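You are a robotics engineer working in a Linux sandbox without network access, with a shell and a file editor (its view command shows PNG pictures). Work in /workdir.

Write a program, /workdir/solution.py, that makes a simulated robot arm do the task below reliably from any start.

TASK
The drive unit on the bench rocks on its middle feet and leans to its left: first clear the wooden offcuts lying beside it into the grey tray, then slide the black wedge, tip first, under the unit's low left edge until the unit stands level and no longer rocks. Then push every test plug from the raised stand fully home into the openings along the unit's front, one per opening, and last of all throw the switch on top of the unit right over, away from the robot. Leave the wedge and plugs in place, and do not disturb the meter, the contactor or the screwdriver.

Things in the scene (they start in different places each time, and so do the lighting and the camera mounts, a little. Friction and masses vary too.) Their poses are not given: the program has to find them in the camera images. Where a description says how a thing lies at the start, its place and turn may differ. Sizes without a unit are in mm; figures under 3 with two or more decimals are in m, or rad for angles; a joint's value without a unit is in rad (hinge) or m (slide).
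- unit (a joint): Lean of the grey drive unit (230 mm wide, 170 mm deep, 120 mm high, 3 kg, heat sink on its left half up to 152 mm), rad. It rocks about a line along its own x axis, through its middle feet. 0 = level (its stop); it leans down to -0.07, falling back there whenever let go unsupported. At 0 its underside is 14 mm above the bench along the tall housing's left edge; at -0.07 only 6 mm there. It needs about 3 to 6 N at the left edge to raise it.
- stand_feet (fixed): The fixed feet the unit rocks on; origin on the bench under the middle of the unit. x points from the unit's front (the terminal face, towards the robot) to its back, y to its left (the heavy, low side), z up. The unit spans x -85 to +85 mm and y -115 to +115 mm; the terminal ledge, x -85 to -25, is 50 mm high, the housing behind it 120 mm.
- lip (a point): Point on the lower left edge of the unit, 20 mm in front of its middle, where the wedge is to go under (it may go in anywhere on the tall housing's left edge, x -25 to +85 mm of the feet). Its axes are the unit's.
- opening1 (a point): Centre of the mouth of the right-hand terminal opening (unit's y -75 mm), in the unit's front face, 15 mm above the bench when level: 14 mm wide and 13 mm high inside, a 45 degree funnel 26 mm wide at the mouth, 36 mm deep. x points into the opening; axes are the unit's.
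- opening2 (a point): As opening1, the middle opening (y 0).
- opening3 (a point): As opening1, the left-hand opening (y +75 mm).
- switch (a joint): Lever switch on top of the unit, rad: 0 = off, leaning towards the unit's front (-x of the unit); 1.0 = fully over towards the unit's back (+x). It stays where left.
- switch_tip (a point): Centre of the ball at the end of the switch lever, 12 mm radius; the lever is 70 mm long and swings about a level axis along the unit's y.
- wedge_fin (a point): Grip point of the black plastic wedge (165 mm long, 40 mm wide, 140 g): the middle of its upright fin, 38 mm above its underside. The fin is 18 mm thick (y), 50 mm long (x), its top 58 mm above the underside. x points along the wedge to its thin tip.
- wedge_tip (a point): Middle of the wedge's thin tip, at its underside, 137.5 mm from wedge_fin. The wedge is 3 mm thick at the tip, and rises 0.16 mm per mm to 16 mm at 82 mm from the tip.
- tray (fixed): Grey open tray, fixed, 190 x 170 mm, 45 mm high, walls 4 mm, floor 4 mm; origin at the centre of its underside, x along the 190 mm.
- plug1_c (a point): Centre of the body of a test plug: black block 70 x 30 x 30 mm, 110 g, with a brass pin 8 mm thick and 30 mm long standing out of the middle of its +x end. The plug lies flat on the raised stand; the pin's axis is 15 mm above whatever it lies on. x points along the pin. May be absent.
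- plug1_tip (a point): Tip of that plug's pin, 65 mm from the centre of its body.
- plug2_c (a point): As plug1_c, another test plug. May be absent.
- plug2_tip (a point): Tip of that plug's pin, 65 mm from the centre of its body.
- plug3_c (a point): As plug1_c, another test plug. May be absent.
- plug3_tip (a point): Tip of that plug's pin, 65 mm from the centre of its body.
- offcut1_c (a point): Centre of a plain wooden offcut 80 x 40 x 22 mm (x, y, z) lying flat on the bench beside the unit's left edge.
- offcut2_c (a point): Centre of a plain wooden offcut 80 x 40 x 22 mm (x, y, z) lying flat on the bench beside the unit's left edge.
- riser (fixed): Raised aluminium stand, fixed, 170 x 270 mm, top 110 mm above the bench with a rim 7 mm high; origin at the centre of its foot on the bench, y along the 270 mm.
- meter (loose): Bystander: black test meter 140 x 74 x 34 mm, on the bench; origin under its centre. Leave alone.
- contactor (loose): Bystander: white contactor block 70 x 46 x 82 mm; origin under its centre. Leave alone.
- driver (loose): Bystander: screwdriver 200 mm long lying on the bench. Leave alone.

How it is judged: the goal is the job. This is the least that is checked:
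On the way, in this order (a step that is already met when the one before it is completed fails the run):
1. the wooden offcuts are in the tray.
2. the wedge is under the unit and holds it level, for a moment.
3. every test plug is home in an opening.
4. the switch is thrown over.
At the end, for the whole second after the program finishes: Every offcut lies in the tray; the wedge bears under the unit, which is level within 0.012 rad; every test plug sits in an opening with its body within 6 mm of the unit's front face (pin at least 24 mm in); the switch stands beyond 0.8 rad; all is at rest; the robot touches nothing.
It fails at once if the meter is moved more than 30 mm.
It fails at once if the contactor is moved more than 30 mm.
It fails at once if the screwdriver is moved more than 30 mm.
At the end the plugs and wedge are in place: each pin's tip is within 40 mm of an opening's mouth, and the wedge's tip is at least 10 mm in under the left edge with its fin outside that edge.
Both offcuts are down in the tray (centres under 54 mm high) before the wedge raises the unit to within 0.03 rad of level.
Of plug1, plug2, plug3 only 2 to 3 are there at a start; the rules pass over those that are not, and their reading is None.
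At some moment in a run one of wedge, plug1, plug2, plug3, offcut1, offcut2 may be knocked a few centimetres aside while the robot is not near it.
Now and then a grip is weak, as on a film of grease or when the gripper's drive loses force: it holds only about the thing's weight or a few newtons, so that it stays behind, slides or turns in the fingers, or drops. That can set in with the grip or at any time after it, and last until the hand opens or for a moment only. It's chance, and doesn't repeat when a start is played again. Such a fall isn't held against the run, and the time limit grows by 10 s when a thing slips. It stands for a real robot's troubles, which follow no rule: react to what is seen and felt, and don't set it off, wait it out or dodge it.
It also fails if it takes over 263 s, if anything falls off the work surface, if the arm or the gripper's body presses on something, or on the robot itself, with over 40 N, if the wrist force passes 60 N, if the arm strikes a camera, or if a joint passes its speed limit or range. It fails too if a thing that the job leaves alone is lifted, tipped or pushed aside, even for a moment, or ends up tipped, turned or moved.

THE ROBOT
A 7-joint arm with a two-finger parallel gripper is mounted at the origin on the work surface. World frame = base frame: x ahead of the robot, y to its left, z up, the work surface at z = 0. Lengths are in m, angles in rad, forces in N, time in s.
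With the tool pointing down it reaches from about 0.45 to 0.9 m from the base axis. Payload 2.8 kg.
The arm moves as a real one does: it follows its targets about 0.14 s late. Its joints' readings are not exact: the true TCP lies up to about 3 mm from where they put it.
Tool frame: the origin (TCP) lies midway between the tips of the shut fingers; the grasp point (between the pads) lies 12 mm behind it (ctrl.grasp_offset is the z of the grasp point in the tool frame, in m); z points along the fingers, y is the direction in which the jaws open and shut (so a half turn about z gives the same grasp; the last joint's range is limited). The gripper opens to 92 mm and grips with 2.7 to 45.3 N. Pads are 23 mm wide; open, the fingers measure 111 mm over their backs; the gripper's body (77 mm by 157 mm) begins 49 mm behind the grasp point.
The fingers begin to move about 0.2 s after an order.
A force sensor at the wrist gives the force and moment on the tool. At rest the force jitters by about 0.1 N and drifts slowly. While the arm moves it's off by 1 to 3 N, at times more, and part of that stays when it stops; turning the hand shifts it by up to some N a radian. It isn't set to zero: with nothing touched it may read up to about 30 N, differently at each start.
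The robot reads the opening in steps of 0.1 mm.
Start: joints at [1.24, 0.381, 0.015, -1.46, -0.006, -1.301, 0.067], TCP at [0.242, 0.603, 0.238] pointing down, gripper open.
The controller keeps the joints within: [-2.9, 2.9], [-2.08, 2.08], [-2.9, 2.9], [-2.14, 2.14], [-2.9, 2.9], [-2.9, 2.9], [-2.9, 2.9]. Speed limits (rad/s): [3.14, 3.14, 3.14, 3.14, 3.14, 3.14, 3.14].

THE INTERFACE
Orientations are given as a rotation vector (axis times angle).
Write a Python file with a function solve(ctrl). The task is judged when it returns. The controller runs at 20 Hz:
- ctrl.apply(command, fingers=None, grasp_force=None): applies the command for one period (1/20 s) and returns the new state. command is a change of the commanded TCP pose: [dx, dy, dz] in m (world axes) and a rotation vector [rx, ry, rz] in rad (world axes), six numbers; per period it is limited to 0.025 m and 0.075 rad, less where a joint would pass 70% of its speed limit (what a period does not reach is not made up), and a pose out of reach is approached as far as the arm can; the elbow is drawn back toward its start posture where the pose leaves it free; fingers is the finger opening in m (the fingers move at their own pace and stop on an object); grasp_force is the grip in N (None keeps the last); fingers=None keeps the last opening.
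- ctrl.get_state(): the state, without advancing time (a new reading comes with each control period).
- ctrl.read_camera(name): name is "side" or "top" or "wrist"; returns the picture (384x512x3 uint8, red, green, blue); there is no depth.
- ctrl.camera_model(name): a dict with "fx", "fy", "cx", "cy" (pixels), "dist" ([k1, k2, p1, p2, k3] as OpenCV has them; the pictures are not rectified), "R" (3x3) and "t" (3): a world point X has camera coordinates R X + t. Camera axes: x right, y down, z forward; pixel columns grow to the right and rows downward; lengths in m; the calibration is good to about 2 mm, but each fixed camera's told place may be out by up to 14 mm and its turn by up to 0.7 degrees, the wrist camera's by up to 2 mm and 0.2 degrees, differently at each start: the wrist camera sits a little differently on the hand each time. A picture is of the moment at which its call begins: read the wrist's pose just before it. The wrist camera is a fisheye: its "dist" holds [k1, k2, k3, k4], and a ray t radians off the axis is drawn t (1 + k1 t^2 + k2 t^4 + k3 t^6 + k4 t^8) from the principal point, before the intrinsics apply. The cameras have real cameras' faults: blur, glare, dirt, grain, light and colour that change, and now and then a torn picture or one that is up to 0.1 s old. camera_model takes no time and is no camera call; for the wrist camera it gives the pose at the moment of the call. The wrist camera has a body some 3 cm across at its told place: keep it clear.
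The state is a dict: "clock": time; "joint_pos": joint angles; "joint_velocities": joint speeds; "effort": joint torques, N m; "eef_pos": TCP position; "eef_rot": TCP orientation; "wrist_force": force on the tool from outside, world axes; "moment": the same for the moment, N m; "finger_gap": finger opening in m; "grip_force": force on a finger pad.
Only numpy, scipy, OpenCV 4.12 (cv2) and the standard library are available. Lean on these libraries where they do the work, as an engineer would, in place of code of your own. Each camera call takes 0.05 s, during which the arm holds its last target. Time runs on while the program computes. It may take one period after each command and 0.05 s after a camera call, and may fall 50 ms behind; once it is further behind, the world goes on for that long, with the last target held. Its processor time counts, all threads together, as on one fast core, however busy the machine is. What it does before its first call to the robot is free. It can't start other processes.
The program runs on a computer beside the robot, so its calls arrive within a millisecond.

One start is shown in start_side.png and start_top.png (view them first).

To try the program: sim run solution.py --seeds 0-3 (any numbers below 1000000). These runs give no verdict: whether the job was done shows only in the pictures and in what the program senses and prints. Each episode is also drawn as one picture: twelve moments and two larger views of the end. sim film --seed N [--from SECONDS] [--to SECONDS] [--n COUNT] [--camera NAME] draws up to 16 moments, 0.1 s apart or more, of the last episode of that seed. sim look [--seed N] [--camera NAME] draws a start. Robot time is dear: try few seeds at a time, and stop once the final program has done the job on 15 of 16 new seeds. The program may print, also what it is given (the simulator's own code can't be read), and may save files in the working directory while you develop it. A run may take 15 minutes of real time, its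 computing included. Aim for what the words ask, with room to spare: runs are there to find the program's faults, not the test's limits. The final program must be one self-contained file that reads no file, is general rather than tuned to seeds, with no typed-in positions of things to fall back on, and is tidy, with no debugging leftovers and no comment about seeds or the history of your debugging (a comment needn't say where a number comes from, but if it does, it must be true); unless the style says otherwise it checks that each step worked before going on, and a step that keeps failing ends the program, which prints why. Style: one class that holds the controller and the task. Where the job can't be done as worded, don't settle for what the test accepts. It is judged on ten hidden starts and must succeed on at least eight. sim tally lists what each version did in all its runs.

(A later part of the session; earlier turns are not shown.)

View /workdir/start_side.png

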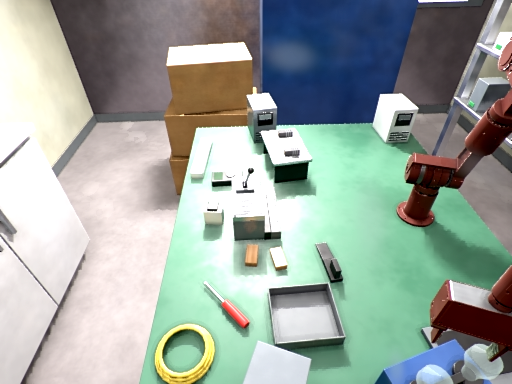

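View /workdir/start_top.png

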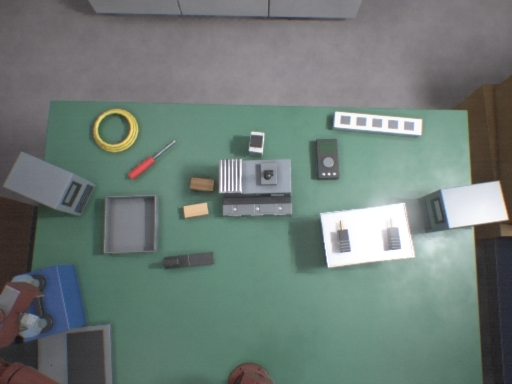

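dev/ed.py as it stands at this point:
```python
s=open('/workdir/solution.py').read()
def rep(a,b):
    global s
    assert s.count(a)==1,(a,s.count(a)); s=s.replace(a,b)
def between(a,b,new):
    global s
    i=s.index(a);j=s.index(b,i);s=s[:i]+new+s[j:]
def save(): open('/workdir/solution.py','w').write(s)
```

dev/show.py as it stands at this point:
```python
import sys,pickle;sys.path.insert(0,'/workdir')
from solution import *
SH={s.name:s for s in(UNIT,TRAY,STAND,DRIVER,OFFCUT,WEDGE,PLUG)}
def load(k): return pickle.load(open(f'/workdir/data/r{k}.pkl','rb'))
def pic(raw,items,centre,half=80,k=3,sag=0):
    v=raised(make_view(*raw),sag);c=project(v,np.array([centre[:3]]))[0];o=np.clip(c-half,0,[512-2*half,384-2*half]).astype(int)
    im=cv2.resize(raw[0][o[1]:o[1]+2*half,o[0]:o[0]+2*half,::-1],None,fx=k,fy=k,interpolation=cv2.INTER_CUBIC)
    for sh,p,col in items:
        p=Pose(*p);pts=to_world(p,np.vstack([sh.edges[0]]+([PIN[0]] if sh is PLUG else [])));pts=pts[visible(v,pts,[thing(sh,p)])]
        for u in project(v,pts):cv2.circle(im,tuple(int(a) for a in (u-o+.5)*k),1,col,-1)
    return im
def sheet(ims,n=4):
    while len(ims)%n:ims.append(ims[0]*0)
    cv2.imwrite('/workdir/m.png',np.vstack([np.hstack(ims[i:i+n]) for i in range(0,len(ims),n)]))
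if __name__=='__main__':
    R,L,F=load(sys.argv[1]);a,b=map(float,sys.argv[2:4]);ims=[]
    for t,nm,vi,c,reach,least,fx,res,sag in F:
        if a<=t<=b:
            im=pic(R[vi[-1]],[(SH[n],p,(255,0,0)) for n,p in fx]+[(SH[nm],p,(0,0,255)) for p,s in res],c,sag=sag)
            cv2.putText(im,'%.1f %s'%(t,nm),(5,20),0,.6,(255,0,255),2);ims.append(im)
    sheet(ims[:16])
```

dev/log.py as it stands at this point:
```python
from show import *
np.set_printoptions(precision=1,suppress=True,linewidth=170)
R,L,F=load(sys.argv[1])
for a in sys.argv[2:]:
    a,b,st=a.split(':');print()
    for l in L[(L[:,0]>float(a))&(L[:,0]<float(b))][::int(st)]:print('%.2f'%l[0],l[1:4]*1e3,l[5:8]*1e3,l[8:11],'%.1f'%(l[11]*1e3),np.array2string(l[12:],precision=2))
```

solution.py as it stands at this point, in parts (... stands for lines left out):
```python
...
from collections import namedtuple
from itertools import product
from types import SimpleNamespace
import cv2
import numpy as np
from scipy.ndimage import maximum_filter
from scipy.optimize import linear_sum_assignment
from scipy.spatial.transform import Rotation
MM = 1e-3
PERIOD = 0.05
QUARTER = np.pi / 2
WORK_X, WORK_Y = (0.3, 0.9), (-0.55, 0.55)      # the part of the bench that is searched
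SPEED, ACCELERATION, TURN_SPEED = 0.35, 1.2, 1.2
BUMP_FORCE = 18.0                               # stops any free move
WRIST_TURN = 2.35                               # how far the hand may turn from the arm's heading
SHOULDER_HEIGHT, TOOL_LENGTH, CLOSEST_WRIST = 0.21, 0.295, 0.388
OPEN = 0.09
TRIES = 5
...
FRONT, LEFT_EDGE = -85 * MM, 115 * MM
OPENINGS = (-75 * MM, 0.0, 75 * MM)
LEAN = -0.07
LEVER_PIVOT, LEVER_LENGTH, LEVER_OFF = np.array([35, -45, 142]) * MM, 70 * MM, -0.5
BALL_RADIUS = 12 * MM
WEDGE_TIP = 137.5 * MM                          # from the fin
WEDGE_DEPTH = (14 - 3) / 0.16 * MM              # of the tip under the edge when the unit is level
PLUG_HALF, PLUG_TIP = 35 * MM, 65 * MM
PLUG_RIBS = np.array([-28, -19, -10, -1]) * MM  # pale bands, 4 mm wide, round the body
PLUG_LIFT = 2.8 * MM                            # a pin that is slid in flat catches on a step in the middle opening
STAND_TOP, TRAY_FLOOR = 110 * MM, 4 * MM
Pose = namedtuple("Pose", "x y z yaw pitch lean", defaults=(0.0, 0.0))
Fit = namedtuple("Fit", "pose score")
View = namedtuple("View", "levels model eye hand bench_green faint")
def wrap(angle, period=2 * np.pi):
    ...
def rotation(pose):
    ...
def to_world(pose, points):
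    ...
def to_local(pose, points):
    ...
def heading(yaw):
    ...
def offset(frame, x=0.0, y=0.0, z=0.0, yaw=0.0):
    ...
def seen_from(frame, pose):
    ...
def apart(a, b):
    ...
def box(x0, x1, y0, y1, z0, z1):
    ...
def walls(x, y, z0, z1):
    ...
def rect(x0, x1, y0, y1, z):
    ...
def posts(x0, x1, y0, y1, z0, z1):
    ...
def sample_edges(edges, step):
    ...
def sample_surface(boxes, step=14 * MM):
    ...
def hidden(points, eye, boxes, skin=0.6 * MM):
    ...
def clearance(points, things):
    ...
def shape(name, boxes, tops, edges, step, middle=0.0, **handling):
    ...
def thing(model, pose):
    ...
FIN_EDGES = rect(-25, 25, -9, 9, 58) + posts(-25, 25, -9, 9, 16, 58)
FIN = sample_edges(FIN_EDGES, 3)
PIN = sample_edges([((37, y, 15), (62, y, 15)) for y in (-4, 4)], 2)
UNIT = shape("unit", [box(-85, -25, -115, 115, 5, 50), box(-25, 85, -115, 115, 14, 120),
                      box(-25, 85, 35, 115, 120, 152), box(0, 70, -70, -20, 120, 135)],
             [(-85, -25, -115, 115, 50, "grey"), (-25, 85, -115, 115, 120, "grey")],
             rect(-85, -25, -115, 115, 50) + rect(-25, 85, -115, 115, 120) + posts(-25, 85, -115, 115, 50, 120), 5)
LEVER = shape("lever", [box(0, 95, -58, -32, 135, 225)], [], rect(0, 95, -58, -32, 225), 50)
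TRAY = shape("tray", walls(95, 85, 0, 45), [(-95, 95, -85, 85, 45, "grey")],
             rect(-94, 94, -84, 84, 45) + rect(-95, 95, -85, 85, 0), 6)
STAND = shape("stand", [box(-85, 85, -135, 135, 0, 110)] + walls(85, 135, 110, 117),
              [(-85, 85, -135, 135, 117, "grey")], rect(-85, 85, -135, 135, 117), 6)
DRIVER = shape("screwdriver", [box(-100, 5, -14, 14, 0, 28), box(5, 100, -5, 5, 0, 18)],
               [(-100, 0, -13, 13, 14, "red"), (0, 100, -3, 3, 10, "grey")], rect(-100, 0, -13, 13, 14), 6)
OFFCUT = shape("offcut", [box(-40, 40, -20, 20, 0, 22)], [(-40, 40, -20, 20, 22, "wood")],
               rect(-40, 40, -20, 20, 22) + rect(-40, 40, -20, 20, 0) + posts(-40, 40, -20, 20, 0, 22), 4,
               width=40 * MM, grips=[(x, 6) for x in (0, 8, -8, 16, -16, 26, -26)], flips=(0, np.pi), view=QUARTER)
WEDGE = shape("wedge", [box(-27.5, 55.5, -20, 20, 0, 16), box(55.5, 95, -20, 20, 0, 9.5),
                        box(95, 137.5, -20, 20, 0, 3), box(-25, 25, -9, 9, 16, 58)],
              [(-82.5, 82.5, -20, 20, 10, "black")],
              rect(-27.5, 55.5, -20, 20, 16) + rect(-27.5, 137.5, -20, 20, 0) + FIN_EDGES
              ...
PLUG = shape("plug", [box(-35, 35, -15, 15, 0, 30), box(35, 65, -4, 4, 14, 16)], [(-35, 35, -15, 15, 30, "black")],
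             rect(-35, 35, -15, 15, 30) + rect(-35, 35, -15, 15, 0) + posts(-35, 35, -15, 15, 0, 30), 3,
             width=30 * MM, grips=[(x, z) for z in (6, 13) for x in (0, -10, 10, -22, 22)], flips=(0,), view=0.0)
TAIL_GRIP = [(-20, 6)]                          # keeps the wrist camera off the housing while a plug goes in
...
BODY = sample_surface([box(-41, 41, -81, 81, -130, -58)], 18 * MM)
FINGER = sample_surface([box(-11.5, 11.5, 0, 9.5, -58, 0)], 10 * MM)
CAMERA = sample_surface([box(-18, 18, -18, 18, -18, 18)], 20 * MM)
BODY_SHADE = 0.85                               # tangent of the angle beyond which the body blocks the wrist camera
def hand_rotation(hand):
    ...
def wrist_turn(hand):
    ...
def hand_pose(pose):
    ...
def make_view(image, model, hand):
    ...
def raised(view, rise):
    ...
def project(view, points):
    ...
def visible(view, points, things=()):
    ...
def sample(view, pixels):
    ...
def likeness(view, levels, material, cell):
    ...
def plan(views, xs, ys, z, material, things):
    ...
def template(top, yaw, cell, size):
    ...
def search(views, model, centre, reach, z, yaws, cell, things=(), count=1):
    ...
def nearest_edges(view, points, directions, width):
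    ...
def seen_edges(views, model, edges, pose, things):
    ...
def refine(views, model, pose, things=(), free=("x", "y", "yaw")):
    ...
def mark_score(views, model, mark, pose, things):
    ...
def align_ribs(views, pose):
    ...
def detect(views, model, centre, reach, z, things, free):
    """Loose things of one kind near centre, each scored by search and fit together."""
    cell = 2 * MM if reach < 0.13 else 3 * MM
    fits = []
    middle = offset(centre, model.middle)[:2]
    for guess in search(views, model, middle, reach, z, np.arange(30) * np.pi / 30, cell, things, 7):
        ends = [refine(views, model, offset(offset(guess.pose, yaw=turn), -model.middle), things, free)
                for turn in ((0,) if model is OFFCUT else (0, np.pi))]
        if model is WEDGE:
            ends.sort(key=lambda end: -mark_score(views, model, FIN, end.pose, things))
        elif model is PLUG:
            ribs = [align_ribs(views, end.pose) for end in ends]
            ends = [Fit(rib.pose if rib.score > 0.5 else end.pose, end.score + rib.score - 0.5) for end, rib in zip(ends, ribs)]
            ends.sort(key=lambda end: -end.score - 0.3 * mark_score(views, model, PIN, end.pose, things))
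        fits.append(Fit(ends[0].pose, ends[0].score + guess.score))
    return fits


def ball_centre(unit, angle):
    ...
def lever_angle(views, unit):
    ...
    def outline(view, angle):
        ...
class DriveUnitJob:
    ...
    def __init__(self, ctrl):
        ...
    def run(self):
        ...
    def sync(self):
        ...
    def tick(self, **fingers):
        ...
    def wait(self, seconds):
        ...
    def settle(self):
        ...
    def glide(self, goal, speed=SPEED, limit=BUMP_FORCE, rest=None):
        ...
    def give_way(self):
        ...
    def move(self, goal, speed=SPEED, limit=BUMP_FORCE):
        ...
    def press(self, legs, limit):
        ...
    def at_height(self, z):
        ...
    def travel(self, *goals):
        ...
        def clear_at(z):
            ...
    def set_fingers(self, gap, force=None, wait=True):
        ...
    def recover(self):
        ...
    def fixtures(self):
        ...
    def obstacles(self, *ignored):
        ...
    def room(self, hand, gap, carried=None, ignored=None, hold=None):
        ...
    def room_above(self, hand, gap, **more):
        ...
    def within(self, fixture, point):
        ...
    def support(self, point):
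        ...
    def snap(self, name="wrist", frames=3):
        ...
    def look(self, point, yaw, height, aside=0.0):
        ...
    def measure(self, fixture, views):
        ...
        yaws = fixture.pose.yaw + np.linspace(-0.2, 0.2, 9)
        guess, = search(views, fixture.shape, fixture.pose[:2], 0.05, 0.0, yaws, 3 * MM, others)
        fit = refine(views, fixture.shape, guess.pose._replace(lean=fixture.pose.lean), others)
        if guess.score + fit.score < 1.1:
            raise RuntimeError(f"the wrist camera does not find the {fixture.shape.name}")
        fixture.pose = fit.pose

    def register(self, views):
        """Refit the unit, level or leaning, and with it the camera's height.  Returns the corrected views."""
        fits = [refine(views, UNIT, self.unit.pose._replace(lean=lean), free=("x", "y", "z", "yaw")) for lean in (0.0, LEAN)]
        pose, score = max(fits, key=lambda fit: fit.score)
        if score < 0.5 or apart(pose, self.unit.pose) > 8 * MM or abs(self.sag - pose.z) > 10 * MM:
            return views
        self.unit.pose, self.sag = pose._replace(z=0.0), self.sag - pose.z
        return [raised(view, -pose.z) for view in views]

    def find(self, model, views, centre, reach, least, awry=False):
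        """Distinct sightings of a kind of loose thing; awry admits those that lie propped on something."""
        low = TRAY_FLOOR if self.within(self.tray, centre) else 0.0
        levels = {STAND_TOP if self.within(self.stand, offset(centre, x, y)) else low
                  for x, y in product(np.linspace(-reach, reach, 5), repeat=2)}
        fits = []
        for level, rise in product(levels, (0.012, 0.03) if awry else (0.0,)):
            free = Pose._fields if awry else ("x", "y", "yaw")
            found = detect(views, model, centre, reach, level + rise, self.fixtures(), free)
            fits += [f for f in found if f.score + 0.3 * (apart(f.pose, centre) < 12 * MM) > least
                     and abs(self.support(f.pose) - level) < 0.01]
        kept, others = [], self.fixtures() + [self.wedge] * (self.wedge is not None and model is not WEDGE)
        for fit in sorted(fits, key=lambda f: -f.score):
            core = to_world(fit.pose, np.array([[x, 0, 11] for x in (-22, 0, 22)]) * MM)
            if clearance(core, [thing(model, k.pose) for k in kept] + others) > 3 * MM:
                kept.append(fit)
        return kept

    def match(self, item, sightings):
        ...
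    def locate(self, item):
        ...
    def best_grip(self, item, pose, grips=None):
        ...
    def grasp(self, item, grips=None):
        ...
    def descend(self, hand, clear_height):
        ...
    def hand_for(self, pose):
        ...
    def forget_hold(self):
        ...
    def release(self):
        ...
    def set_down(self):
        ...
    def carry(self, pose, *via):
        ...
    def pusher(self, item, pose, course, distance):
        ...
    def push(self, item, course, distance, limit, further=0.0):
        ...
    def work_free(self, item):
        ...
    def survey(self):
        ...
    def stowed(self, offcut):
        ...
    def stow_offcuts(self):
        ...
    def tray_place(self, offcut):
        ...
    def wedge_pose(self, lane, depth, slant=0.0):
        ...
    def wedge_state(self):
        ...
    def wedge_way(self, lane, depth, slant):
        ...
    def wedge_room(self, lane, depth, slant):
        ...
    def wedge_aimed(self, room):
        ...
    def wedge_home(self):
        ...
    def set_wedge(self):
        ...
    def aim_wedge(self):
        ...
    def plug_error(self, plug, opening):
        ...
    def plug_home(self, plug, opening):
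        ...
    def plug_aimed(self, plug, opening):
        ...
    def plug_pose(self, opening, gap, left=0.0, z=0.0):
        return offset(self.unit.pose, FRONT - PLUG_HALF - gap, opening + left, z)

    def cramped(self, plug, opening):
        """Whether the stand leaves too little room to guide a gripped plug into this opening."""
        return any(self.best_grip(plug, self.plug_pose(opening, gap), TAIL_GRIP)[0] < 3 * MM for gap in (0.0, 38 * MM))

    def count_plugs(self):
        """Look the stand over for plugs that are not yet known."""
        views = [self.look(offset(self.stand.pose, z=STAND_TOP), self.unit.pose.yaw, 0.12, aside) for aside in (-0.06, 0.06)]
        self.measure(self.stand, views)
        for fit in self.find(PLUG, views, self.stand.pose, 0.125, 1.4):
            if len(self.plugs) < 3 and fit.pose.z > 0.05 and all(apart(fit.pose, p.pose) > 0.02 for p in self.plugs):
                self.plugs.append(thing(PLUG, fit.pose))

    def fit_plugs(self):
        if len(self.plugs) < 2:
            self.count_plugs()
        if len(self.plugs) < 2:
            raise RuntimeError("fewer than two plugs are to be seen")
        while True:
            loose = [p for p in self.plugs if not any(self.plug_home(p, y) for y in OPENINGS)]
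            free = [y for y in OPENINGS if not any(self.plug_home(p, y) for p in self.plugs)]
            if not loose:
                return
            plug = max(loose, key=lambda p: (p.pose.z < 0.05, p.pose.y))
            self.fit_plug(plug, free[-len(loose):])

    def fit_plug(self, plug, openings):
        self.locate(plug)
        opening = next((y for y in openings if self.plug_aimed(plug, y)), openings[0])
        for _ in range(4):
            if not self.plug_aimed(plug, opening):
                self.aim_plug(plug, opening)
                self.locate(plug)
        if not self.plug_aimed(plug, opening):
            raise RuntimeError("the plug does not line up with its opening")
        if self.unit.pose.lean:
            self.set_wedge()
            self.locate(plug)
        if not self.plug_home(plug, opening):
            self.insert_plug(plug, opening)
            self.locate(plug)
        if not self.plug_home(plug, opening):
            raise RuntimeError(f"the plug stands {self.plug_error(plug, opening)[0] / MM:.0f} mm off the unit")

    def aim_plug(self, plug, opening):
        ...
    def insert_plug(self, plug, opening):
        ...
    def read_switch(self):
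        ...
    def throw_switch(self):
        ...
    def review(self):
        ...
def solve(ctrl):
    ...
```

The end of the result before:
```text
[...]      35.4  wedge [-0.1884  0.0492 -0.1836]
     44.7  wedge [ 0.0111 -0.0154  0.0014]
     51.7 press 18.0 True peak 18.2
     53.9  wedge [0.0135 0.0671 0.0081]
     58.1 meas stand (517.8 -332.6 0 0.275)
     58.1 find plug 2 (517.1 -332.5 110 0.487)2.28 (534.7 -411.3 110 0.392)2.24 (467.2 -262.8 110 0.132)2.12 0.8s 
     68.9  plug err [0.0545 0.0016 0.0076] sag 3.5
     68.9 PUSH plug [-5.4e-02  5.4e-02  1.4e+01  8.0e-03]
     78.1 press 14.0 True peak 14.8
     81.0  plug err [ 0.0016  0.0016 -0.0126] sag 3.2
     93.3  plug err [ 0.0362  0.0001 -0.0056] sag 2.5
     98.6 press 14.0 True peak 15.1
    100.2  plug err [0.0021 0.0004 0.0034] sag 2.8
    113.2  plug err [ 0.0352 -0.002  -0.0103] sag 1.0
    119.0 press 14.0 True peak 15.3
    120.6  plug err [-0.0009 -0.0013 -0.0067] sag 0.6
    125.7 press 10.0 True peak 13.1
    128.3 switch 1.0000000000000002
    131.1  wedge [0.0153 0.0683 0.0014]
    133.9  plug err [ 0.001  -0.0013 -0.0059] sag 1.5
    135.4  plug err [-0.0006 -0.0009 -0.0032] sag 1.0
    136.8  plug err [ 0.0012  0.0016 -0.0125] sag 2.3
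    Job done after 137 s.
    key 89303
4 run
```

```bash
cd /workdir/dev; python3 - <<'E'
from ed import *
between('    def register','    def find','''    def register(self, views):
        """Refit the unit, and with it the camera's height.  Returns the corrected views."""
        pose, score = refine(views, UNIT, self.unit.pose, free=("x", "y", "z", "yaw"))
        if score < 0.5 or apart(pose, self.unit.pose) > 8 * MM or abs(self.sag - pose.z) > 10 * MM:
            return views
        self.unit.pose, self.sag = pose._replace(z=0.0), self.sag - pose.z
        return [raised(view, -pose.z) for view in views]

''')
rep('''        if self.unit.pose.lean:
            self.set_wedge()
            self.locate(plug)
''','')
rep('''        if not self.plug_home(plug, opening):
            raise RuntimeError(f"the plug stands''','''        if not self.plug_home(plug, opening):
            self.set_wedge()                    # the openings are out of line if the wedge has shifted
            raise RuntimeError(f"the plug stands''')
rep('''            ends.sort(key=lambda end: -mark_score(views, model, FIN, end.pose, things))
''','''            ends = [Fit(end.pose, end.score + mark_score(views, model, FIN, end.pose, things) - 0.45) for end in ends]
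            ends.sort(key=lambda end: -end.score)
''')
rep('''            if clearance(core, [thing''','''            astray = model is WEDGE and self.within(self.tray, offset(fit.pose, model.middle))
            if not astray and clearance(core, [thing''')
save()
E
cat > ev.py <<'E'
from show import *
import glob,collections
from multiprocessing import Pool
def one(fn):
    R,L,F=pickle.load(open(fn,'rb'));out=[]
    if not F or len(F[0])<9: return out
    j=DriveUnitJob.__new__(DriveUnitJob);truth={}
    for t,nm,vi,c,reach,least,fx,res,sag in F:
        j.unit,j.stand,j.tray,j.driver=[thing(SH[n],Pose(*p)) for n,p in fx];j.wedge=truth.get('w')
        vs=[raised(make_view(*R[i]),sag) for i in vi]
        r=j.find(SH[nm],vs,Pose(*c),reach,0.)
        if nm=='wedge' and res: truth['w']=thing(WEDGE,Pose(*res[0][0]))
        tr=[p for p,s in res][:1 if nm=='wedge' else 3]
        if not tr: continue
        T=[max([f.score for f in r if apart(f.pose,p)<.006 and abs(wrap(f.pose.yaw-p[3],np.pi if nm=='offcut' else 2*np.pi))<.2],default=0) for p in tr]
        Fa=max([f.score for f in r if all(apart(f.pose,p)>.006 for p in tr)],default=0)
        out.append((nm,min(T),Fa,fn[-9:],round(t,1),len(vi)))
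    return out
if __name__=='__main__':
    A=sum(Pool(4).map(one,sys.argv[1:] or glob.glob('/workdir/data/r[0-9]*.pkl')),[])
    for nm in('offcut','wedge','plug'):
        a=[x for x in A if x[0]==nm];print(nm,len(a))
        for key in(lambda x:x[1],lambda x:-x[2]):
            print('  ',['%.2f/%.2f %s %s v%d'%x[1:] for x in sorted(a,key=key)[:6]])
E
OMP_NUM_THREADS=1 python3 ev.py
```

```text
offcut 45
   ['2.26/0.00 r9464.pkl 9.2 v3', '2.28/0.00 89303.pkl 9.4 v3', '2.33/0.00 98366.pkl 9.3 v3', '2.34/0.00 11703.pkl 9.4 v3', '2.35/0.00 19751.pkl 9.4 v3', '2.35/0.00 78296.pkl 9.3 v3']
   ['2.59/1.47 11703.pkl 32.9 v1', '2.49/1.28 19751.pkl 31.6 v1', '2.44/1.18 r9464.pkl 31.9 v1', '2.47/1.16 50684.pkl 31.5 v1', '2.50/1.14 r6157.pkl 31.3 v1', '2.52/1.11 98366.pkl 32.3 v1']
wedge 46
   ['1.56/1.11 11703.pkl 127.5 v2', '1.61/0.00 78296.pkl 126.4 v2', '1.74/0.00 19751.pkl 51.1 v1', '1.75/0.00 11703.pkl 55.2 v1', '1.81/1.15 19751.pkl 107.3 v1', '1.83/0.00 78296.pkl 9.3 v3']
   ['1.85/1.23 98366.pkl 124.2 v1', '1.93/1.20 r6157.pkl 131.0 v2', '1.81/1.15 19751.pkl 107.3 v1', '1.95/1.13 50684.pkl 106.1 v1', '2.05/1.12 r9464.pkl 131.8 v1', '1.56/1.11 11703.pkl 127.5 v2']
plug 109
   ['1.66/0.00 11703.pkl 132.0 v1', '1.68/0.00 11703.pkl 130.5 v1', '1.72/0.00 11703.pkl 116.1 v1', '1.73/0.00 78296.pkl 129.5 v1', '1.76/0.00 11703.pkl 77.3 v1', '1.78/0.00 78296.pkl 107.9 v1']
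   ['2.53/1.57 89303.pkl 60.1 v1', '2.56/1.41 r9464.pkl 104.0 v1', '2.10/1.38 11703.pkl 79.8 v1', '2.15/1.34 50684.pkl 57.0 v2', '2.13/1.32 r9464.pkl 62.3 v2', '2.00/1.31 99090.pkl 57.4 v2']
```

```bash
cd /workdir/dev; python3 - <<'E'
from ed import *
rep("views, self.stand.pose, 0.125, 1.4)","views, self.stand.pose, 0.125, 1.55)")
rep('''    def count_plugs(self):
        """Look the stand over for plugs that are not yet known."""
        views = [self.look(offset(self.stand.pose, z=STAND_TOP), self.unit.pose.yaw, 0.12, aside) for aside in (-0.06, 0.06)]
''','''    def count_plugs(self, height):
        """Look the stand over for plugs that are not yet known."""
        views = [self.look(offset(self.stand.pose, -0.02, z=STAND_TOP), self.unit.pose.yaw, height, aside)
                 for aside in (-0.06, 0.06)]
''')
rep("if len(self.plugs) < 3 and fit.pose.z > 0.05 and all(apart(fit.pose, p.pose) > 0.02 for p in self.plugs):",
    "if (len(self.plugs) < len(OPENINGS) and fit.score > 1.55 and fit.pose.z > 0.05\n                    and all(apart(fit.pose, plug.pose) > 0.02 for plug in self.plugs)):")
between("    def fit_plugs","    def fit_plug(",'''    def fit_plugs(self):
        if not self.plugs:
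            self.count_plugs(0.12)
        self.fit_known_plugs()
        if len(self.plugs) < len(OPENINGS):
            self.count_plugs(0.08)
            self.fit_known_plugs()
        if len(self.plugs) < 2:
            raise RuntimeError("fewer than two plugs are to be seen")

    def fit_known_plugs(self):
        """Fill the openings from right to left; with two plugs the one next to the stand stays empty."""
        while loose := [p for p in self.plugs if not any(self.plug_home(p, y) for y in OPENINGS)]:
            free = [y for y in OPENINGS if not any(self.plug_home(p, y) for p in self.plugs)]
            self.fit_plug(max(loose, key=lambda p: (p.pose.z < 0.05, p.pose.y)), free[-len(loose):])

''')
rep("            self.locate(plug)\n        self.fit_plugs()","            self.locate(plug)\n        self.fit_known_plugs()")
save()
E
cat > drop.py <<'E'

class Dev(Dev):
    plan=None; opened=0; seen=None
    def carry(s,pose,*via):
        if s.seen is None: s.seen=[]; s.rng=np.random.default_rng(int(abs(s.unit.pose.y)*1e3))
        if not any(s.held is t for t in s.seen):
            s.seen.append(s.held); s.plan=(s.hand.copy(),apart(s.hand,pose)*s.rng.uniform(0,.85))
        try: super().carry(pose,*via)
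        finally: s.plan=None
    def tick(s,**k):
        if s.plan and s.held and apart(s.hand,s.plan[0])>s.plan[1]:
            s.plan=None; s.opened=4; k=dict(fingers=s.held.shape.width+.004); s.say('DROP',s.held.shape.name,P(s.hand))
        elif s.opened:
            s.opened-=1
            if not s.opened and not k: k=dict(fingers=0.)
        super().tick(**k)
    def throw_switch(s): pass
    def review(s): pass
E
cd ..; cat > rd.sh <<'E'
cd /workdir; cat solution.py dev/tail.py dev/$2.py > devrun.py; sim run devrun.py --seeds $1
E
sh rd.sh 9-12 drop | grep -v "press 4.0 True peak [01]\?[0-9]\.\|meas \|drawn\|press 1[48]"| sed 's/peaks.*: {/{/; s/ unit (.*) 0.0 sag.*//'
```

```text
seed 9: ran (84.24 s, 12.04 s of it while the program computed)
  {'wrist_N': 12.61, 'joint_speed': 0.48}
  printed:
      9.3 find wedge 3 (427.2 264.0 0 4.696)2.11 0.8s 
      9.3 find offcut 3 (599.4 196.9 0 1.866)2.44 (506.3 202.7 0 1.790)2.24 0.3s 
     13.4 find offcut 1 (506.1 203.3 0 1.793)2.64 0.1s 
    17 s, stow_offcuts: the offcut slipped out of the fingers
     18.4 find offcut 1 (504.2 203.3 0 1.799)2.62 0.1s 
     26.3 find offcut 1 (456.5 409.7 4 1.737)2.39 0.1s 
     28.4 find offcut 1 (598.9 197.1 0 1.880)2.64 0.1s 
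     33.0 DROP offcut (541.6 388.7 68 1.757)
    34 s, stow_offcuts: the offcut slipped out of the fingers
     35.0 find offcut 1 (545.4 424.4 4 1.603)2.35 0.1s 
     36.9 find wedge 1 (427.1 265.6 0 4.697)2.43 0.3s 
     36.9  wedge [-0.1581 -0.0231 -0.0872]
     41.0 DROP wedge (457.1 261.5 48 1.572)
    41 s, set_wedge: the wedge slipped out of the fingers
     43.1 find wedge 1  0.3s 
     44.4 find wedge 2  0.5s 
     46.1 find wedge 3  0.7s 
     48.0 find wedge 4  1.0s 
     48.0 find wedge 4 (449.3 330.9 0 0.173)1.33 1.6s AWRY
     48.0  wedge [ 2.1063 -2.0977  1.6722]
    56 s, set_wedge: the fingers did not close on the wedge
     58.6 find wedge 1  0.2s 
     59.8 find wedge 2  0.5s 
     61.5 find wedge 3  0.7s 
     63.4 find wedge 4 (551.0 155.4 0 1.600)1.32 1.0s 
     63.4  wedge [-0.0112 -0.2745  3.0995]
    63 s, set_wedge: there is no room to grip the wedge
     66.1 find wedge 1  0.3s 
     67.3 find wedge 2 (550.8 161.3 0 1.611)1.27 0.5s 
     67.3  wedge [-0.0136 -0.3327  3.1104]
    74 s, set_wedge: the fingers did not close on the wedge
     78.9 find wedge 1  0.3s 
     80.1 find wedge 2 (560.6 166.4 0 1.658)1.29 0.5s 
     80.1  wedge [-0.0263 -0.3765 -3.1257]
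     82.7 press 6.0 True peak 7.2
    83 s, set_wedge: the fingers came down on something
    Stopped: set_wedge failed 5 times.
    key 78292
seed 10: ran (73.68 s, 7.18 s of it while the program computed)
  {'wrist_N': 18.71, 'joint_speed': 0.37}
  printed:
      9.7 find wedge 3 (473.6 190.3 0 4.761)2.17 0.7s 
      9.7 find offcut 3 (677.8 149.3 0 1.351)2.47 (582.7 159.9 0 1.545)2.39 0.3s 
     13.5 find offcut 1 (581.8 159.1 0 1.546)2.64 0.1s 
     18.0 DROP offcut (487.9 293.0 88 1.671)
    19 s, stow_offcuts: the offcut slipped out of the fingers
     20.0 find offcut 1 (477.2 329.9 4 1.612)2.44 0.1s 
     22.2 find offcut 1 (677.7 149.2 0 1.367)2.67 0.1s 
     26.4 DROP offcut (588.5 269.8 68 1.588)
    27 s, stow_offcuts: the offcut slipped out of the fingers
     28.4 find offcut 1 (557.5 307.1 4 1.568)2.52 0.1s 
     30.2 find wedge 1 (473.3 191.7 0 4.763)2.53 0.3s 
     30.2  wedge [-0.1706  0.0317  0.1266]
     34.8 DROP wedge (503.1 191.8 188 1.602)
    35 s, set_wedge: the wedge slipped out of the fingers
     36.8 find wedge 1  0.3s 
     38.0 find wedge 2 (615.9 207.6 0 4.598)1.42 0.5s 
     38.0  wedge [-0.048   0.0058 -0.0383]
     41.6 press 6.0 True peak 7.8
     47.6 find wedge 1 (670.9 215.9 0 4.635)1.85 0.3s 
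     47.6  wedge [ 0.0111 -0.0066 -0.0016]
     53.9 find wedge 1 (675.3 211.7 0 4.638)1.74 0.2s 
     53.9  wedge [ 0.0162 -0.0027  0.0016]
    54 s, set_wedge: the wedge is -3 mm in and not home and tight
     54.9 find wedge 1 (675.6 209.9 0 4.630)1.83 0.3s 
     54.9  wedge [ 0.0156 -0.0009 -0.0057]
     61.2 find wedge 1  0.3s 
     62.5 find wedge 2 (669.9 106.7 0 1.480)1.57 0.5s 
     62.5  wedge [ 0.0237 -0.2137  3.1271]
    62 s, set_wedge: the wedge is -214 mm in and not home and tight
     64.2 find wedge 1 (672.0 103.0 0 1.367)1.56 0.3s 
     64.2  wedge [ 0.0613 -0.1788  3.0139]
    64 s, set_wedge: there is no room to grip the wedge
     65.3 find wedge 1 (679.6 208.3 0 4.615)1.85 0.3s 
     65.3  wedge [ 0.0176  0.0003 -0.0212]
     72.0 find wedge 1 (683.0 208.5 0 4.609)1.79 0.3s 
     72.0  wedge [ 0.0202 -0.0001 -0.0273]
    72 s, set_wedge: the wedge is -0 mm in and not home and tight
    Stopped: set_wedge failed 5 times.
    key 14130
seed 11: ran (103.42 s, 11.12 s of it while the program computed)
  {'wrist_N': 41.91, 'joint_speed': 0.63}
  printed:
      9.5 find wedge 3 (446.6 234.8 0 4.823)2.19 0.7s 
      9.5 find offcut 3 (623.0 123.4 0 1.310)2.36 (529.6 137.1 0 1.653)2.36 0.3s 
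     13.1 find offcut 1 (529.9 136.9 0 1.667)2.43 0.1s 
     17.7 DROP offcut (392.2 372.1 88 1.492)
    18 s, stow_offcuts: the offcut slipped out of the fingers
     19.5 find offcut 1 (382.5 418.3 4 1.358)2.28 0.1s 
     22.2 find offcut 1 (623.7 123.8 0 1.315)2.56 0.1s 
     26.9 DROP offcut (508.2 311.1 88 1.402)
    27 s, stow_offcuts: the offcut slipped out of the fingers
     28.4 find offcut 1 (456.8 434.3 4 1.350)2.56 0.1s 
     30.2 find wedge 1 (446.8 237.0 0 4.842)2.40 0.2s 
     30.2  wedge [-0.1196 -0.0401  0.2411]
     34.2 DROP wedge (465.0 228.0 48 1.675)
    38 s, set_wedge: the arm cannot reach its goal
     41.0 find wedge 1 (611.2 207.2 0 4.658)2.19 0.3s 
     41.0  wedge [ 0.0139 -0.024   0.0573]
     50.5 find wedge 1 (610.8 117.0 0 4.606)1.58 0.2s 
     50.5  wedge [0.0148 0.066  0.0059]
     54.7 find plug 2 (427.0 -266.7 110 6.095)2.08 (433.6 -349.6 110 -0.002)2.08 (438.6 -429.7 110 6.126)1.93 0.8s 
     56.6 find plug 1 (427.1 -267.3 110 6.090)1.94 0.3s 
     61.0 DROP plug (403.5 -184.2 158 -0.112)
    62 s, fit_plugs: the plug slipped out of the fingers
     63.0 find plug 1  0.2s 
     64.3 find plug 2  0.8s 
     66.8 find plug 3  1.0s 
     69.2 find plug 4 (422.2 16.2 0 5.158)1.93 1.4s 
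     69.2  plug err [ 0.0416  0.0071 -1.0149]
     79.7 find plug 1 (411.1 -121.6 0 6.171)1.97 0.2s 
     79.7  plug err [ 0.038  -0.0016 -0.0022]
     87.0 find plug 1 (447.3 -126.8 0 6.176)2.02 0.2s 
     87.0  plug err [ 0.0008 -0.0032  0.0038]
     89.3 find plug 1 (433.3 -349.6 110 -0.002)2.01 0.2s 
     93.9 DROP plug (398.3 -229.9 158 -0.112)
    94 s, fit_plugs: the plug slipped out of the fingers
     96.2 find plug 1 (447.9 -127.1 0 6.174)2.04 0.2s 
     97.6 find plug 2 (448.0 -127.2 0 6.174)2.00 (420.3 -208.2 0 6.144)1.75 0.7s 
     97.6  plug err [ 0.0193 -0.0877 -0.0301]
    98 s, fit_plugs: there is no room to grip the plug
    100.3 find plug 1 (419.5 -206.6 0 6.169)1.61 0.3s 
    100.3  plug err [ 0.0191 -0.0849 -0.0024]
    100 s, fit_plugs: there is no room to grip the plug
    101.5 find plug 1 (420.1 -206.5 0 6.151)1.50 0.3s 
    101.5  plug err [ 0.0189 -0.0866 -0.0221]
    102 s, fit_plugs: there is no room to grip the plug
    Stopped: fit_plugs failed 5 times.
    key 67339
seed 12: ran (78.7 s, 19.2 s of it while the program computed)
  {'wrist_N': 8.2, 'joint_speed': 0.38}
  printed:
      9.6 find wedge 3 (442.0 195.6 0 4.937)2.43 0.7s 
      9.6 find offcut 3 (578.0 239.9 0 1.353)2.40 (662.9 235.2 0 1.711)2.36 0.3s 
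     13.6 find offcut 1 (577.4 240.6 0 1.349)2.67 0.1s 
     17.8 DROP offcut (436.1 330.5 88 1.415)
    18 s, stow_offcuts: the offcut slipped out of the fingers
     19.4 find offcut 1 (408.4 360.4 4 1.228)2.54 0.1s 
     21.4 find offcut 1 (661.9 236.5 0 1.720)2.52 0.1s 
     25.3 DROP offcut (576.7 283.8 88 1.645)
    26 s, stow_offcuts: the offcut slipped out of the fingers
     26.9 find offcut 1 (407.0 361.0 4 1.222)2.55 0.1s 
     28.1 find offcut 2 (407.6 360.6 4 1.216)2.48 (540.4 312.9 4 1.380)2.36 0.3s 
     36.1 find offcut 1 (354.3 407.7 4 1.457)2.56 (408.2 361.0 4 1.228)2.46 0.1s 
     38.0 find wedge 1 (441.8 198.5 0 4.942)2.21 0.2s 
     38.0  wedge [-0.1836  0.0931  0.2995]
     42.7 DROP wedge (470.3 206.0 208 1.762)
    43 s, set_wedge: the wedge slipped out of the fingers
     44.6 find wedge 1  0.3s 
     46.0 find wedge 2  0.5s 
     47.6 find wedge 3  0.7s 
     49.6 find wedge 4  1.0s 
     49.6 find wedge 4  1.6s AWRY
    50 s, set_wedge: the wedge is not to be seen
     53.1 find wedge 1  0.3s 
     54.4 find wedge 2  0.5s 
     56.1 find wedge 3  0.7s 
     58.0 find wedge 4  1.0s 
     58.0 find wedge 4  1.5s AWRY
    58 s, set_wedge: the wedge is not to be seen
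     61.7 find wedge 1  0.3s 
     63.0 find wedge 2  0.5s 
     64.7 find wedge 3  0.7s 
     66.6 find wedge 4  1.0s 
     66.6 find wedge 4  1.6s AWRY
    67 s, set_wedge: the wedge is not to be seen
     70.0 find wedge 1  0.3s 
     71.3 find wedge 2  0.5s 
     73.0 find wedge 3  0.7s 
     74.9 find wedge 4  1.0s 
     74.9 find wedge 4  1.5s AWRY
    75 s, set_wedge: the wedge is not to be seen
    Stopped: set_wedge failed 5 times.
    key 17337
4 run
```

```bash
cd /workdir; python3 - <<'E'
import sys;sys.path.insert(0,'/workdir/dev')
from show import *
ims=[]
for k,ts in((78292,(36.9,43.1,48.0,63.4)),(14130,(36.8,38.0,47.6,62.5)),(17337,(44.6,49.6,58.0,28.1)),(67339,(41,69.2,97.6,100.3))):
    R,L,F=load(k)
    for T in ts:
        t,nm,vi,c,reach,least,fx,res,sag=min(F,key=lambda f:abs(f[0]-T))
        im=pic(R[vi[-1]],[(SH[n],p,(255,0,0)) for n,p in fx]+[(SH[nm],p,(0,0,255)) for p,s in res],c,120,2,sag=sag)
        cv2.putText(im,'%d %.1f %s'%(k,t,nm),(5,20),0,.6,(255,0,255),2);ims.append(im)
sheet(ims)
E
python3 dev/log.py 67339 34:39:4
```

View /workdir/m.png

```text

34.02 [447.4 232.   46.6] [446.  230.4  30.5] [-3.6  1.3 -4.2] 17.9 [ 0.61  0.35 -0.07 -2.01  0.03 -0.78 -1.17]
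34.23 [456.2 230.   48. ] [447.6 232.   45.8] [-3.5  1.8 -3.3] 17.9 [ 0.62  0.33 -0.07 -2.    0.03 -0.81 -1.17]
34.42 [508.4 218.   48. ] [472.  228.6  49.3] [-5.3  3.1 -3.3] 17.9 [ 0.59  0.36 -0.08 -1.95  0.03 -0.83 -1.17]
34.62 [575.1 202.7  48. ] [532.9 215.2  49.9] [-4.   2.4 -2.4] 21.9 [ 0.52  0.44 -0.09 -1.83  0.05 -0.88 -1.16]
34.83 [613.2 193.9  48. ] [593.4 198.6  49.7] [-2.2  1.6 -1.5] 17.5 [ 0.46  0.52 -0.09 -1.7   0.05 -0.92 -1.15]
35.02 [615.  193.5  42.2] [614.8 192.1  49.5] [-7.6  0.6 11.7] 17.5 [ 0.43  0.56 -0.09 -1.64  0.05 -0.94 -1.13]
35.23 [615.  193.5  42.2] [617.5 192.5  49.4] [-8.4  1.  14.6] 17.5 [ 0.43  0.56 -0.08 -1.64  0.05 -0.94 -1.13]
35.42 [615.  193.5  42.2] [618.1 192.6  49.3] [-8.6  0.7 16.6] 17.5 [ 0.42  0.56 -0.08 -1.64  0.05 -0.94 -1.13]
35.62 [615.  193.5  42.2] [618.9 192.8  49.3] [-8.   0.8 16.7] 17.5 [ 0.42  0.56 -0.07 -1.64  0.04 -0.94 -1.12]
35.83 [615.  193.5  42.2] [619.3 192.8  49.3] [-8.2  0.8 16. ] 17.5 [ 0.42  0.56 -0.07 -1.64  0.04 -0.94 -1.12]
36.02 [615.  193.5  42.2] [619.1 192.9  49.1] [-11.4   1.3  29. ] 17.5 [ 0.41  0.56 -0.06 -1.64  0.04 -0.94 -1.12]
36.23 [615.  193.5  42.2] [619.1 192.9  49. ] [-11.9   0.2  30.4] 17.5 [ 0.41  0.55 -0.06 -1.64  0.03 -0.94 -1.12]
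36.42 [615.  193.5  42.2] [619.1 192.9  49. ] [-11.9   0.2  30.3] 17.5 [ 0.41  0.55 -0.06 -1.64  0.03 -0.94 -1.12]
36.62 [615.  193.5  42.2] [619.1 192.9  49. ] [-12.    0.1  30.2] 17.5 [ 0.4   0.55 -0.05 -1.64  0.03 -0.94 -1.12]
36.83 [615.  193.5  42.2] [619.1 192.9  49. ] [-12.1  -0.1  30.8] 17.5 [ 0.4   0.55 -0.05 -1.64  0.03 -0.94 -1.12]
37.02 [615.  193.5  42.2] [619.1 192.9  48.9] [-12.5  -0.8  36. ] 17.5 [ 0.4   0.55 -0.05 -1.65  0.03 -0.93 -1.12]
37.23 [615.  193.5  42.2] [619.1 193.2  48.3] [-11.2  -0.4  33.5] 17.7 [ 0.4   0.55 -0.04 -1.65  0.03 -0.93 -1.11]
37.42 [615.  193.5  42.2] [619.2 193.7  46.7] [-11.2  -0.4  35.3] 17.7 [ 0.4   0.55 -0.04 -1.65  0.02 -0.93 -1.11]
37.62 [615.  193.5  42.2] [619.2 193.7  46.7] [-11.4  -0.4  36. ] 17.7 [ 0.39  0.55 -0.04 -1.65  0.02 -0.93 -1.11]
37.83 [615.  193.5  38. ] [619.2 193.9  46. ] [-9.   0.6 36.6] 17.7 [ 0.39  0.55 -0.03 -1.65  0.02 -0.93 -1.11]
38.02 [619.5 194.4  44.6] [619.2 194.7  42.2] [-7.7  0.5 32.8] 17.8 [ 0.39  0.56 -0.03 -1.65  0.02 -0.93 -1.11]
38.23 [619.5 194.4  44.6] [619.2 194.7  42.2] [-6.   1.1 27.7] 17.8 [ 0.39  0.56 -0.03 -1.64  0.02 -0.93 -1.11]
38.42 [619.5 194.4  44.6] [609.4 195.2  29.3] [-3.3  1.6 -2.6] 29.2 [ 0.38  0.57 -0.02 -1.66  0.02 -0.93 -1.1 ]
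38.62 [619.5 194.4  62.6] [606.9 194.8  29.9] [-2.3  2.4 -3.1] 30.0 [ 0.38  0.57 -0.02 -1.66  0.02 -0.94 -1.1 ]
38.83 [619.5 194.4  80. ] [606.4 194.6  49.2] [-3.5  2.4 -2.2] 30.0 [ 0.38  0.55 -0.02 -1.65  0.02 -0.98 -1.1 ]
```

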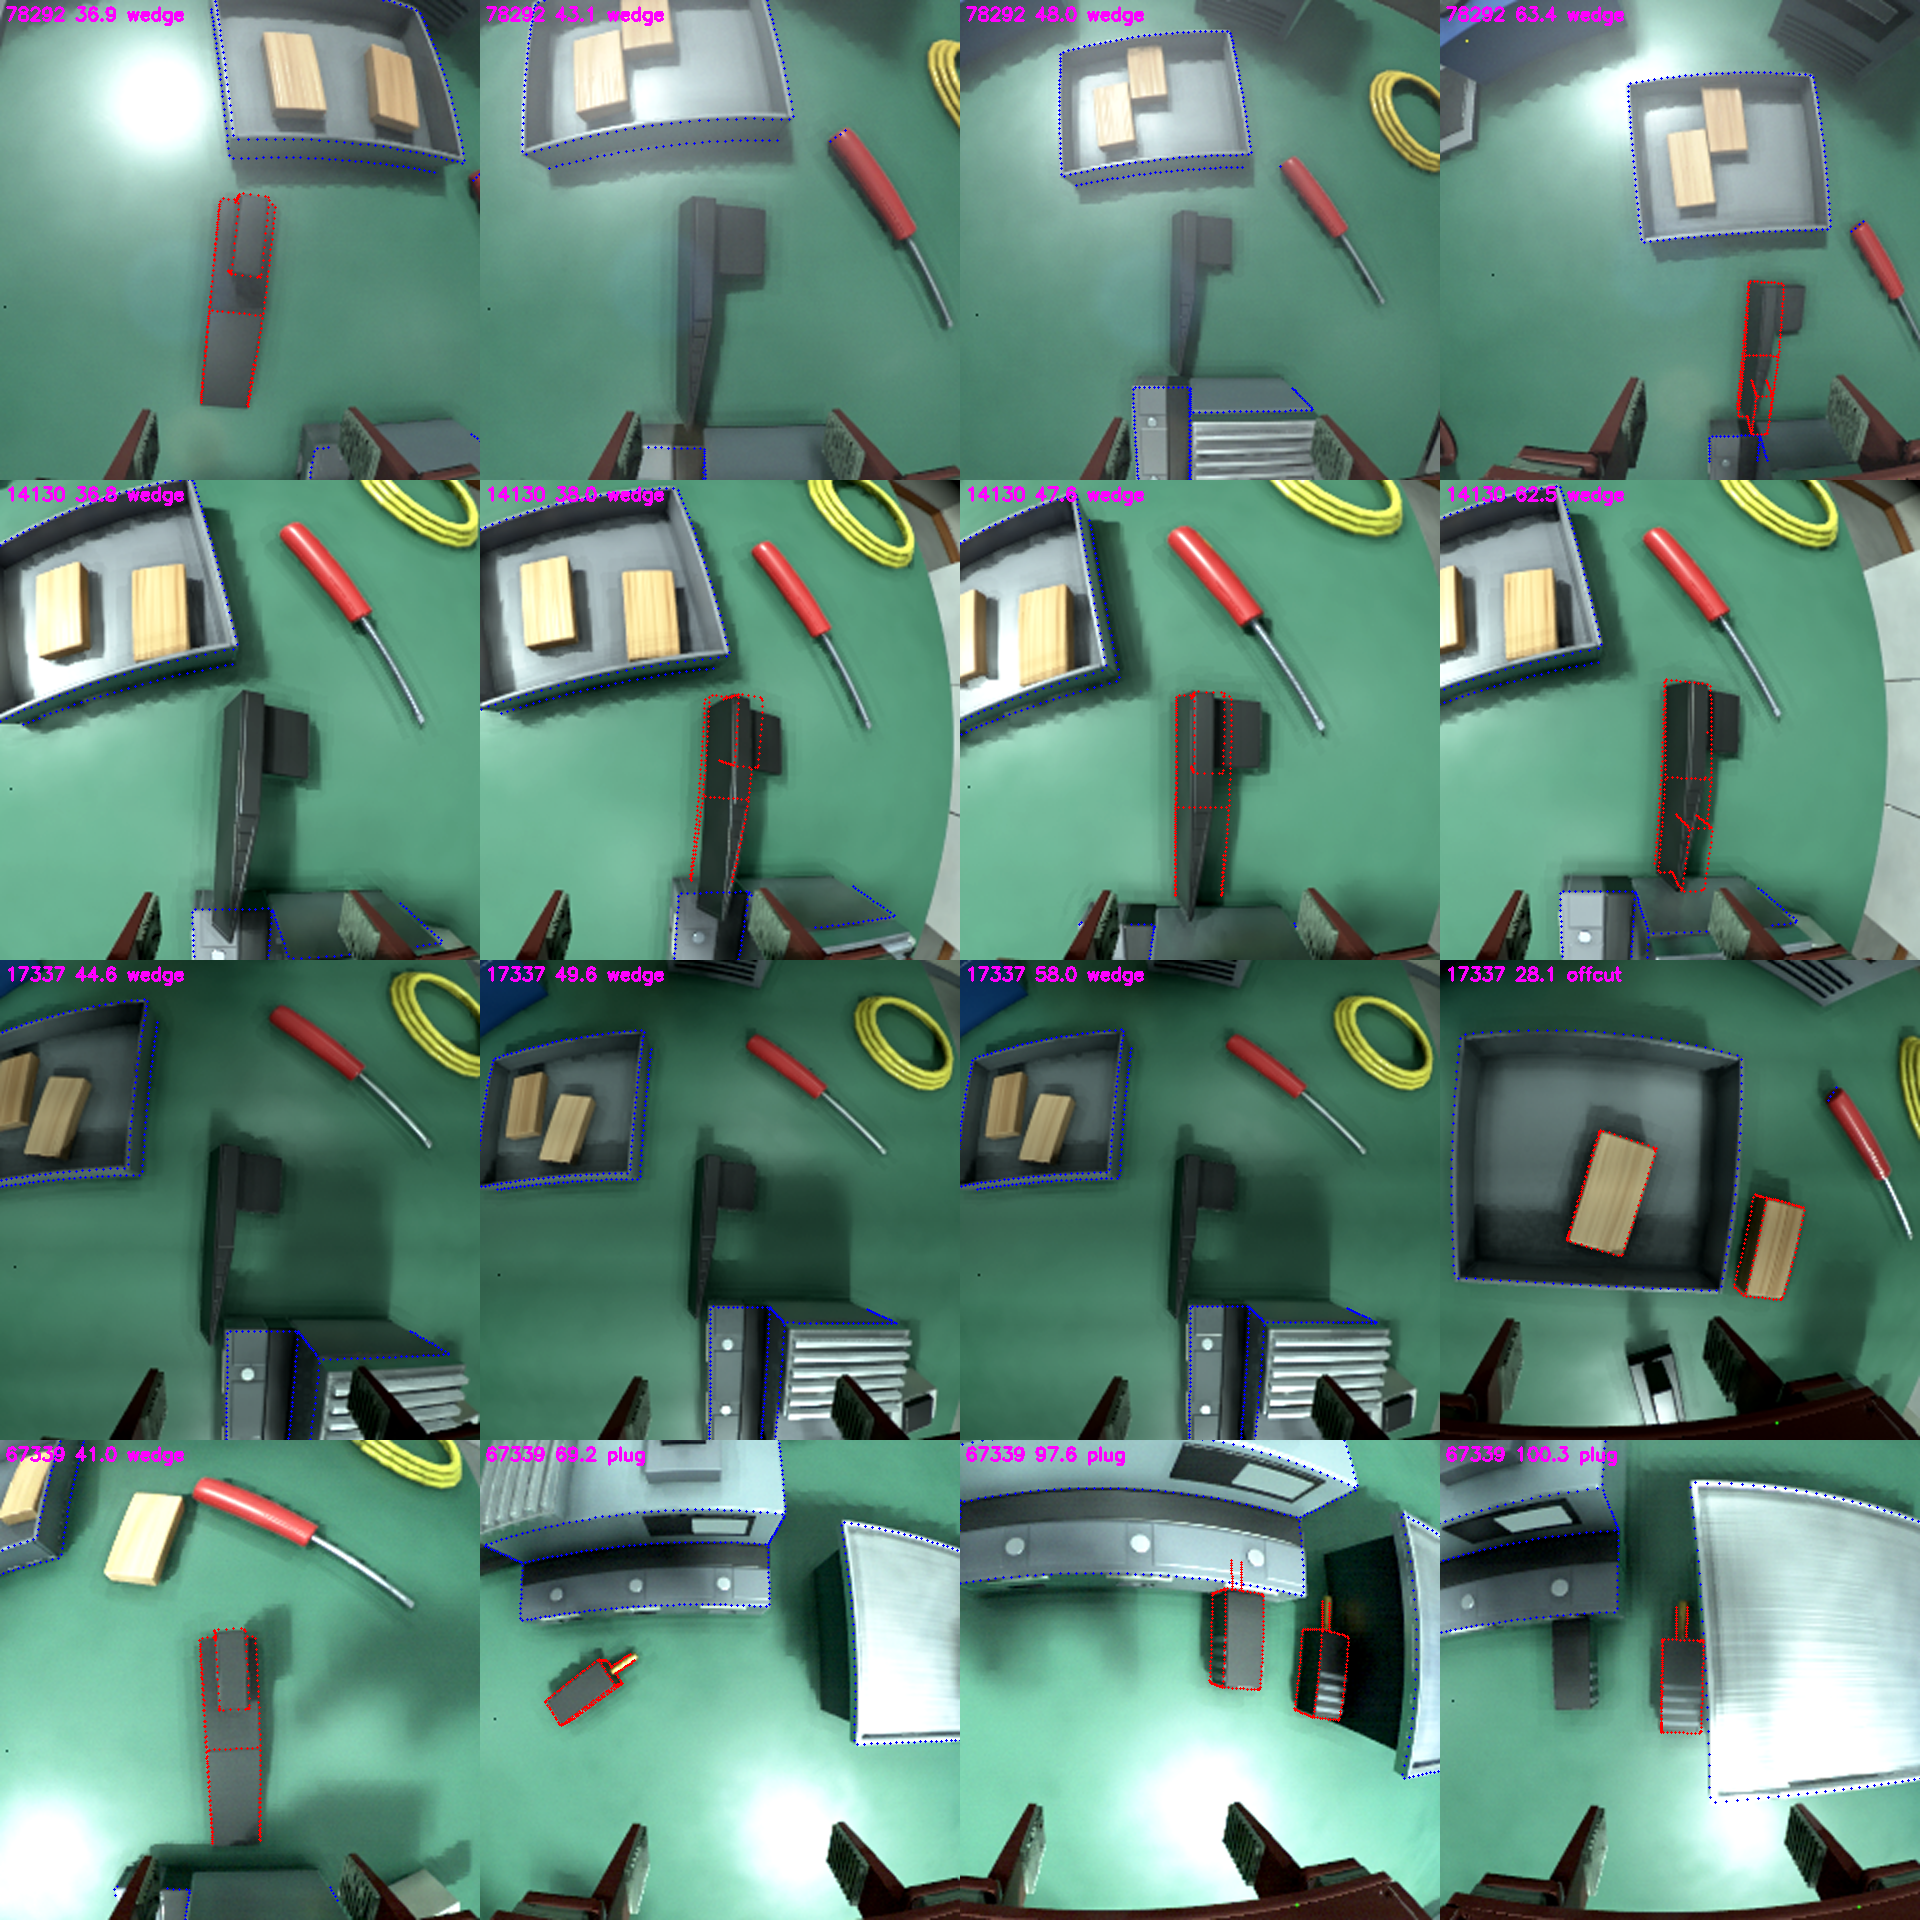

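```bash
cd /workdir; sim film --seed 11 --from 25.5 --to 42 --n 16 --camera top; python3 dev/show.py 67339 19 31
```

View /workdir/m.png

```text
picture: /workdir/pics/part_0_11.png
```

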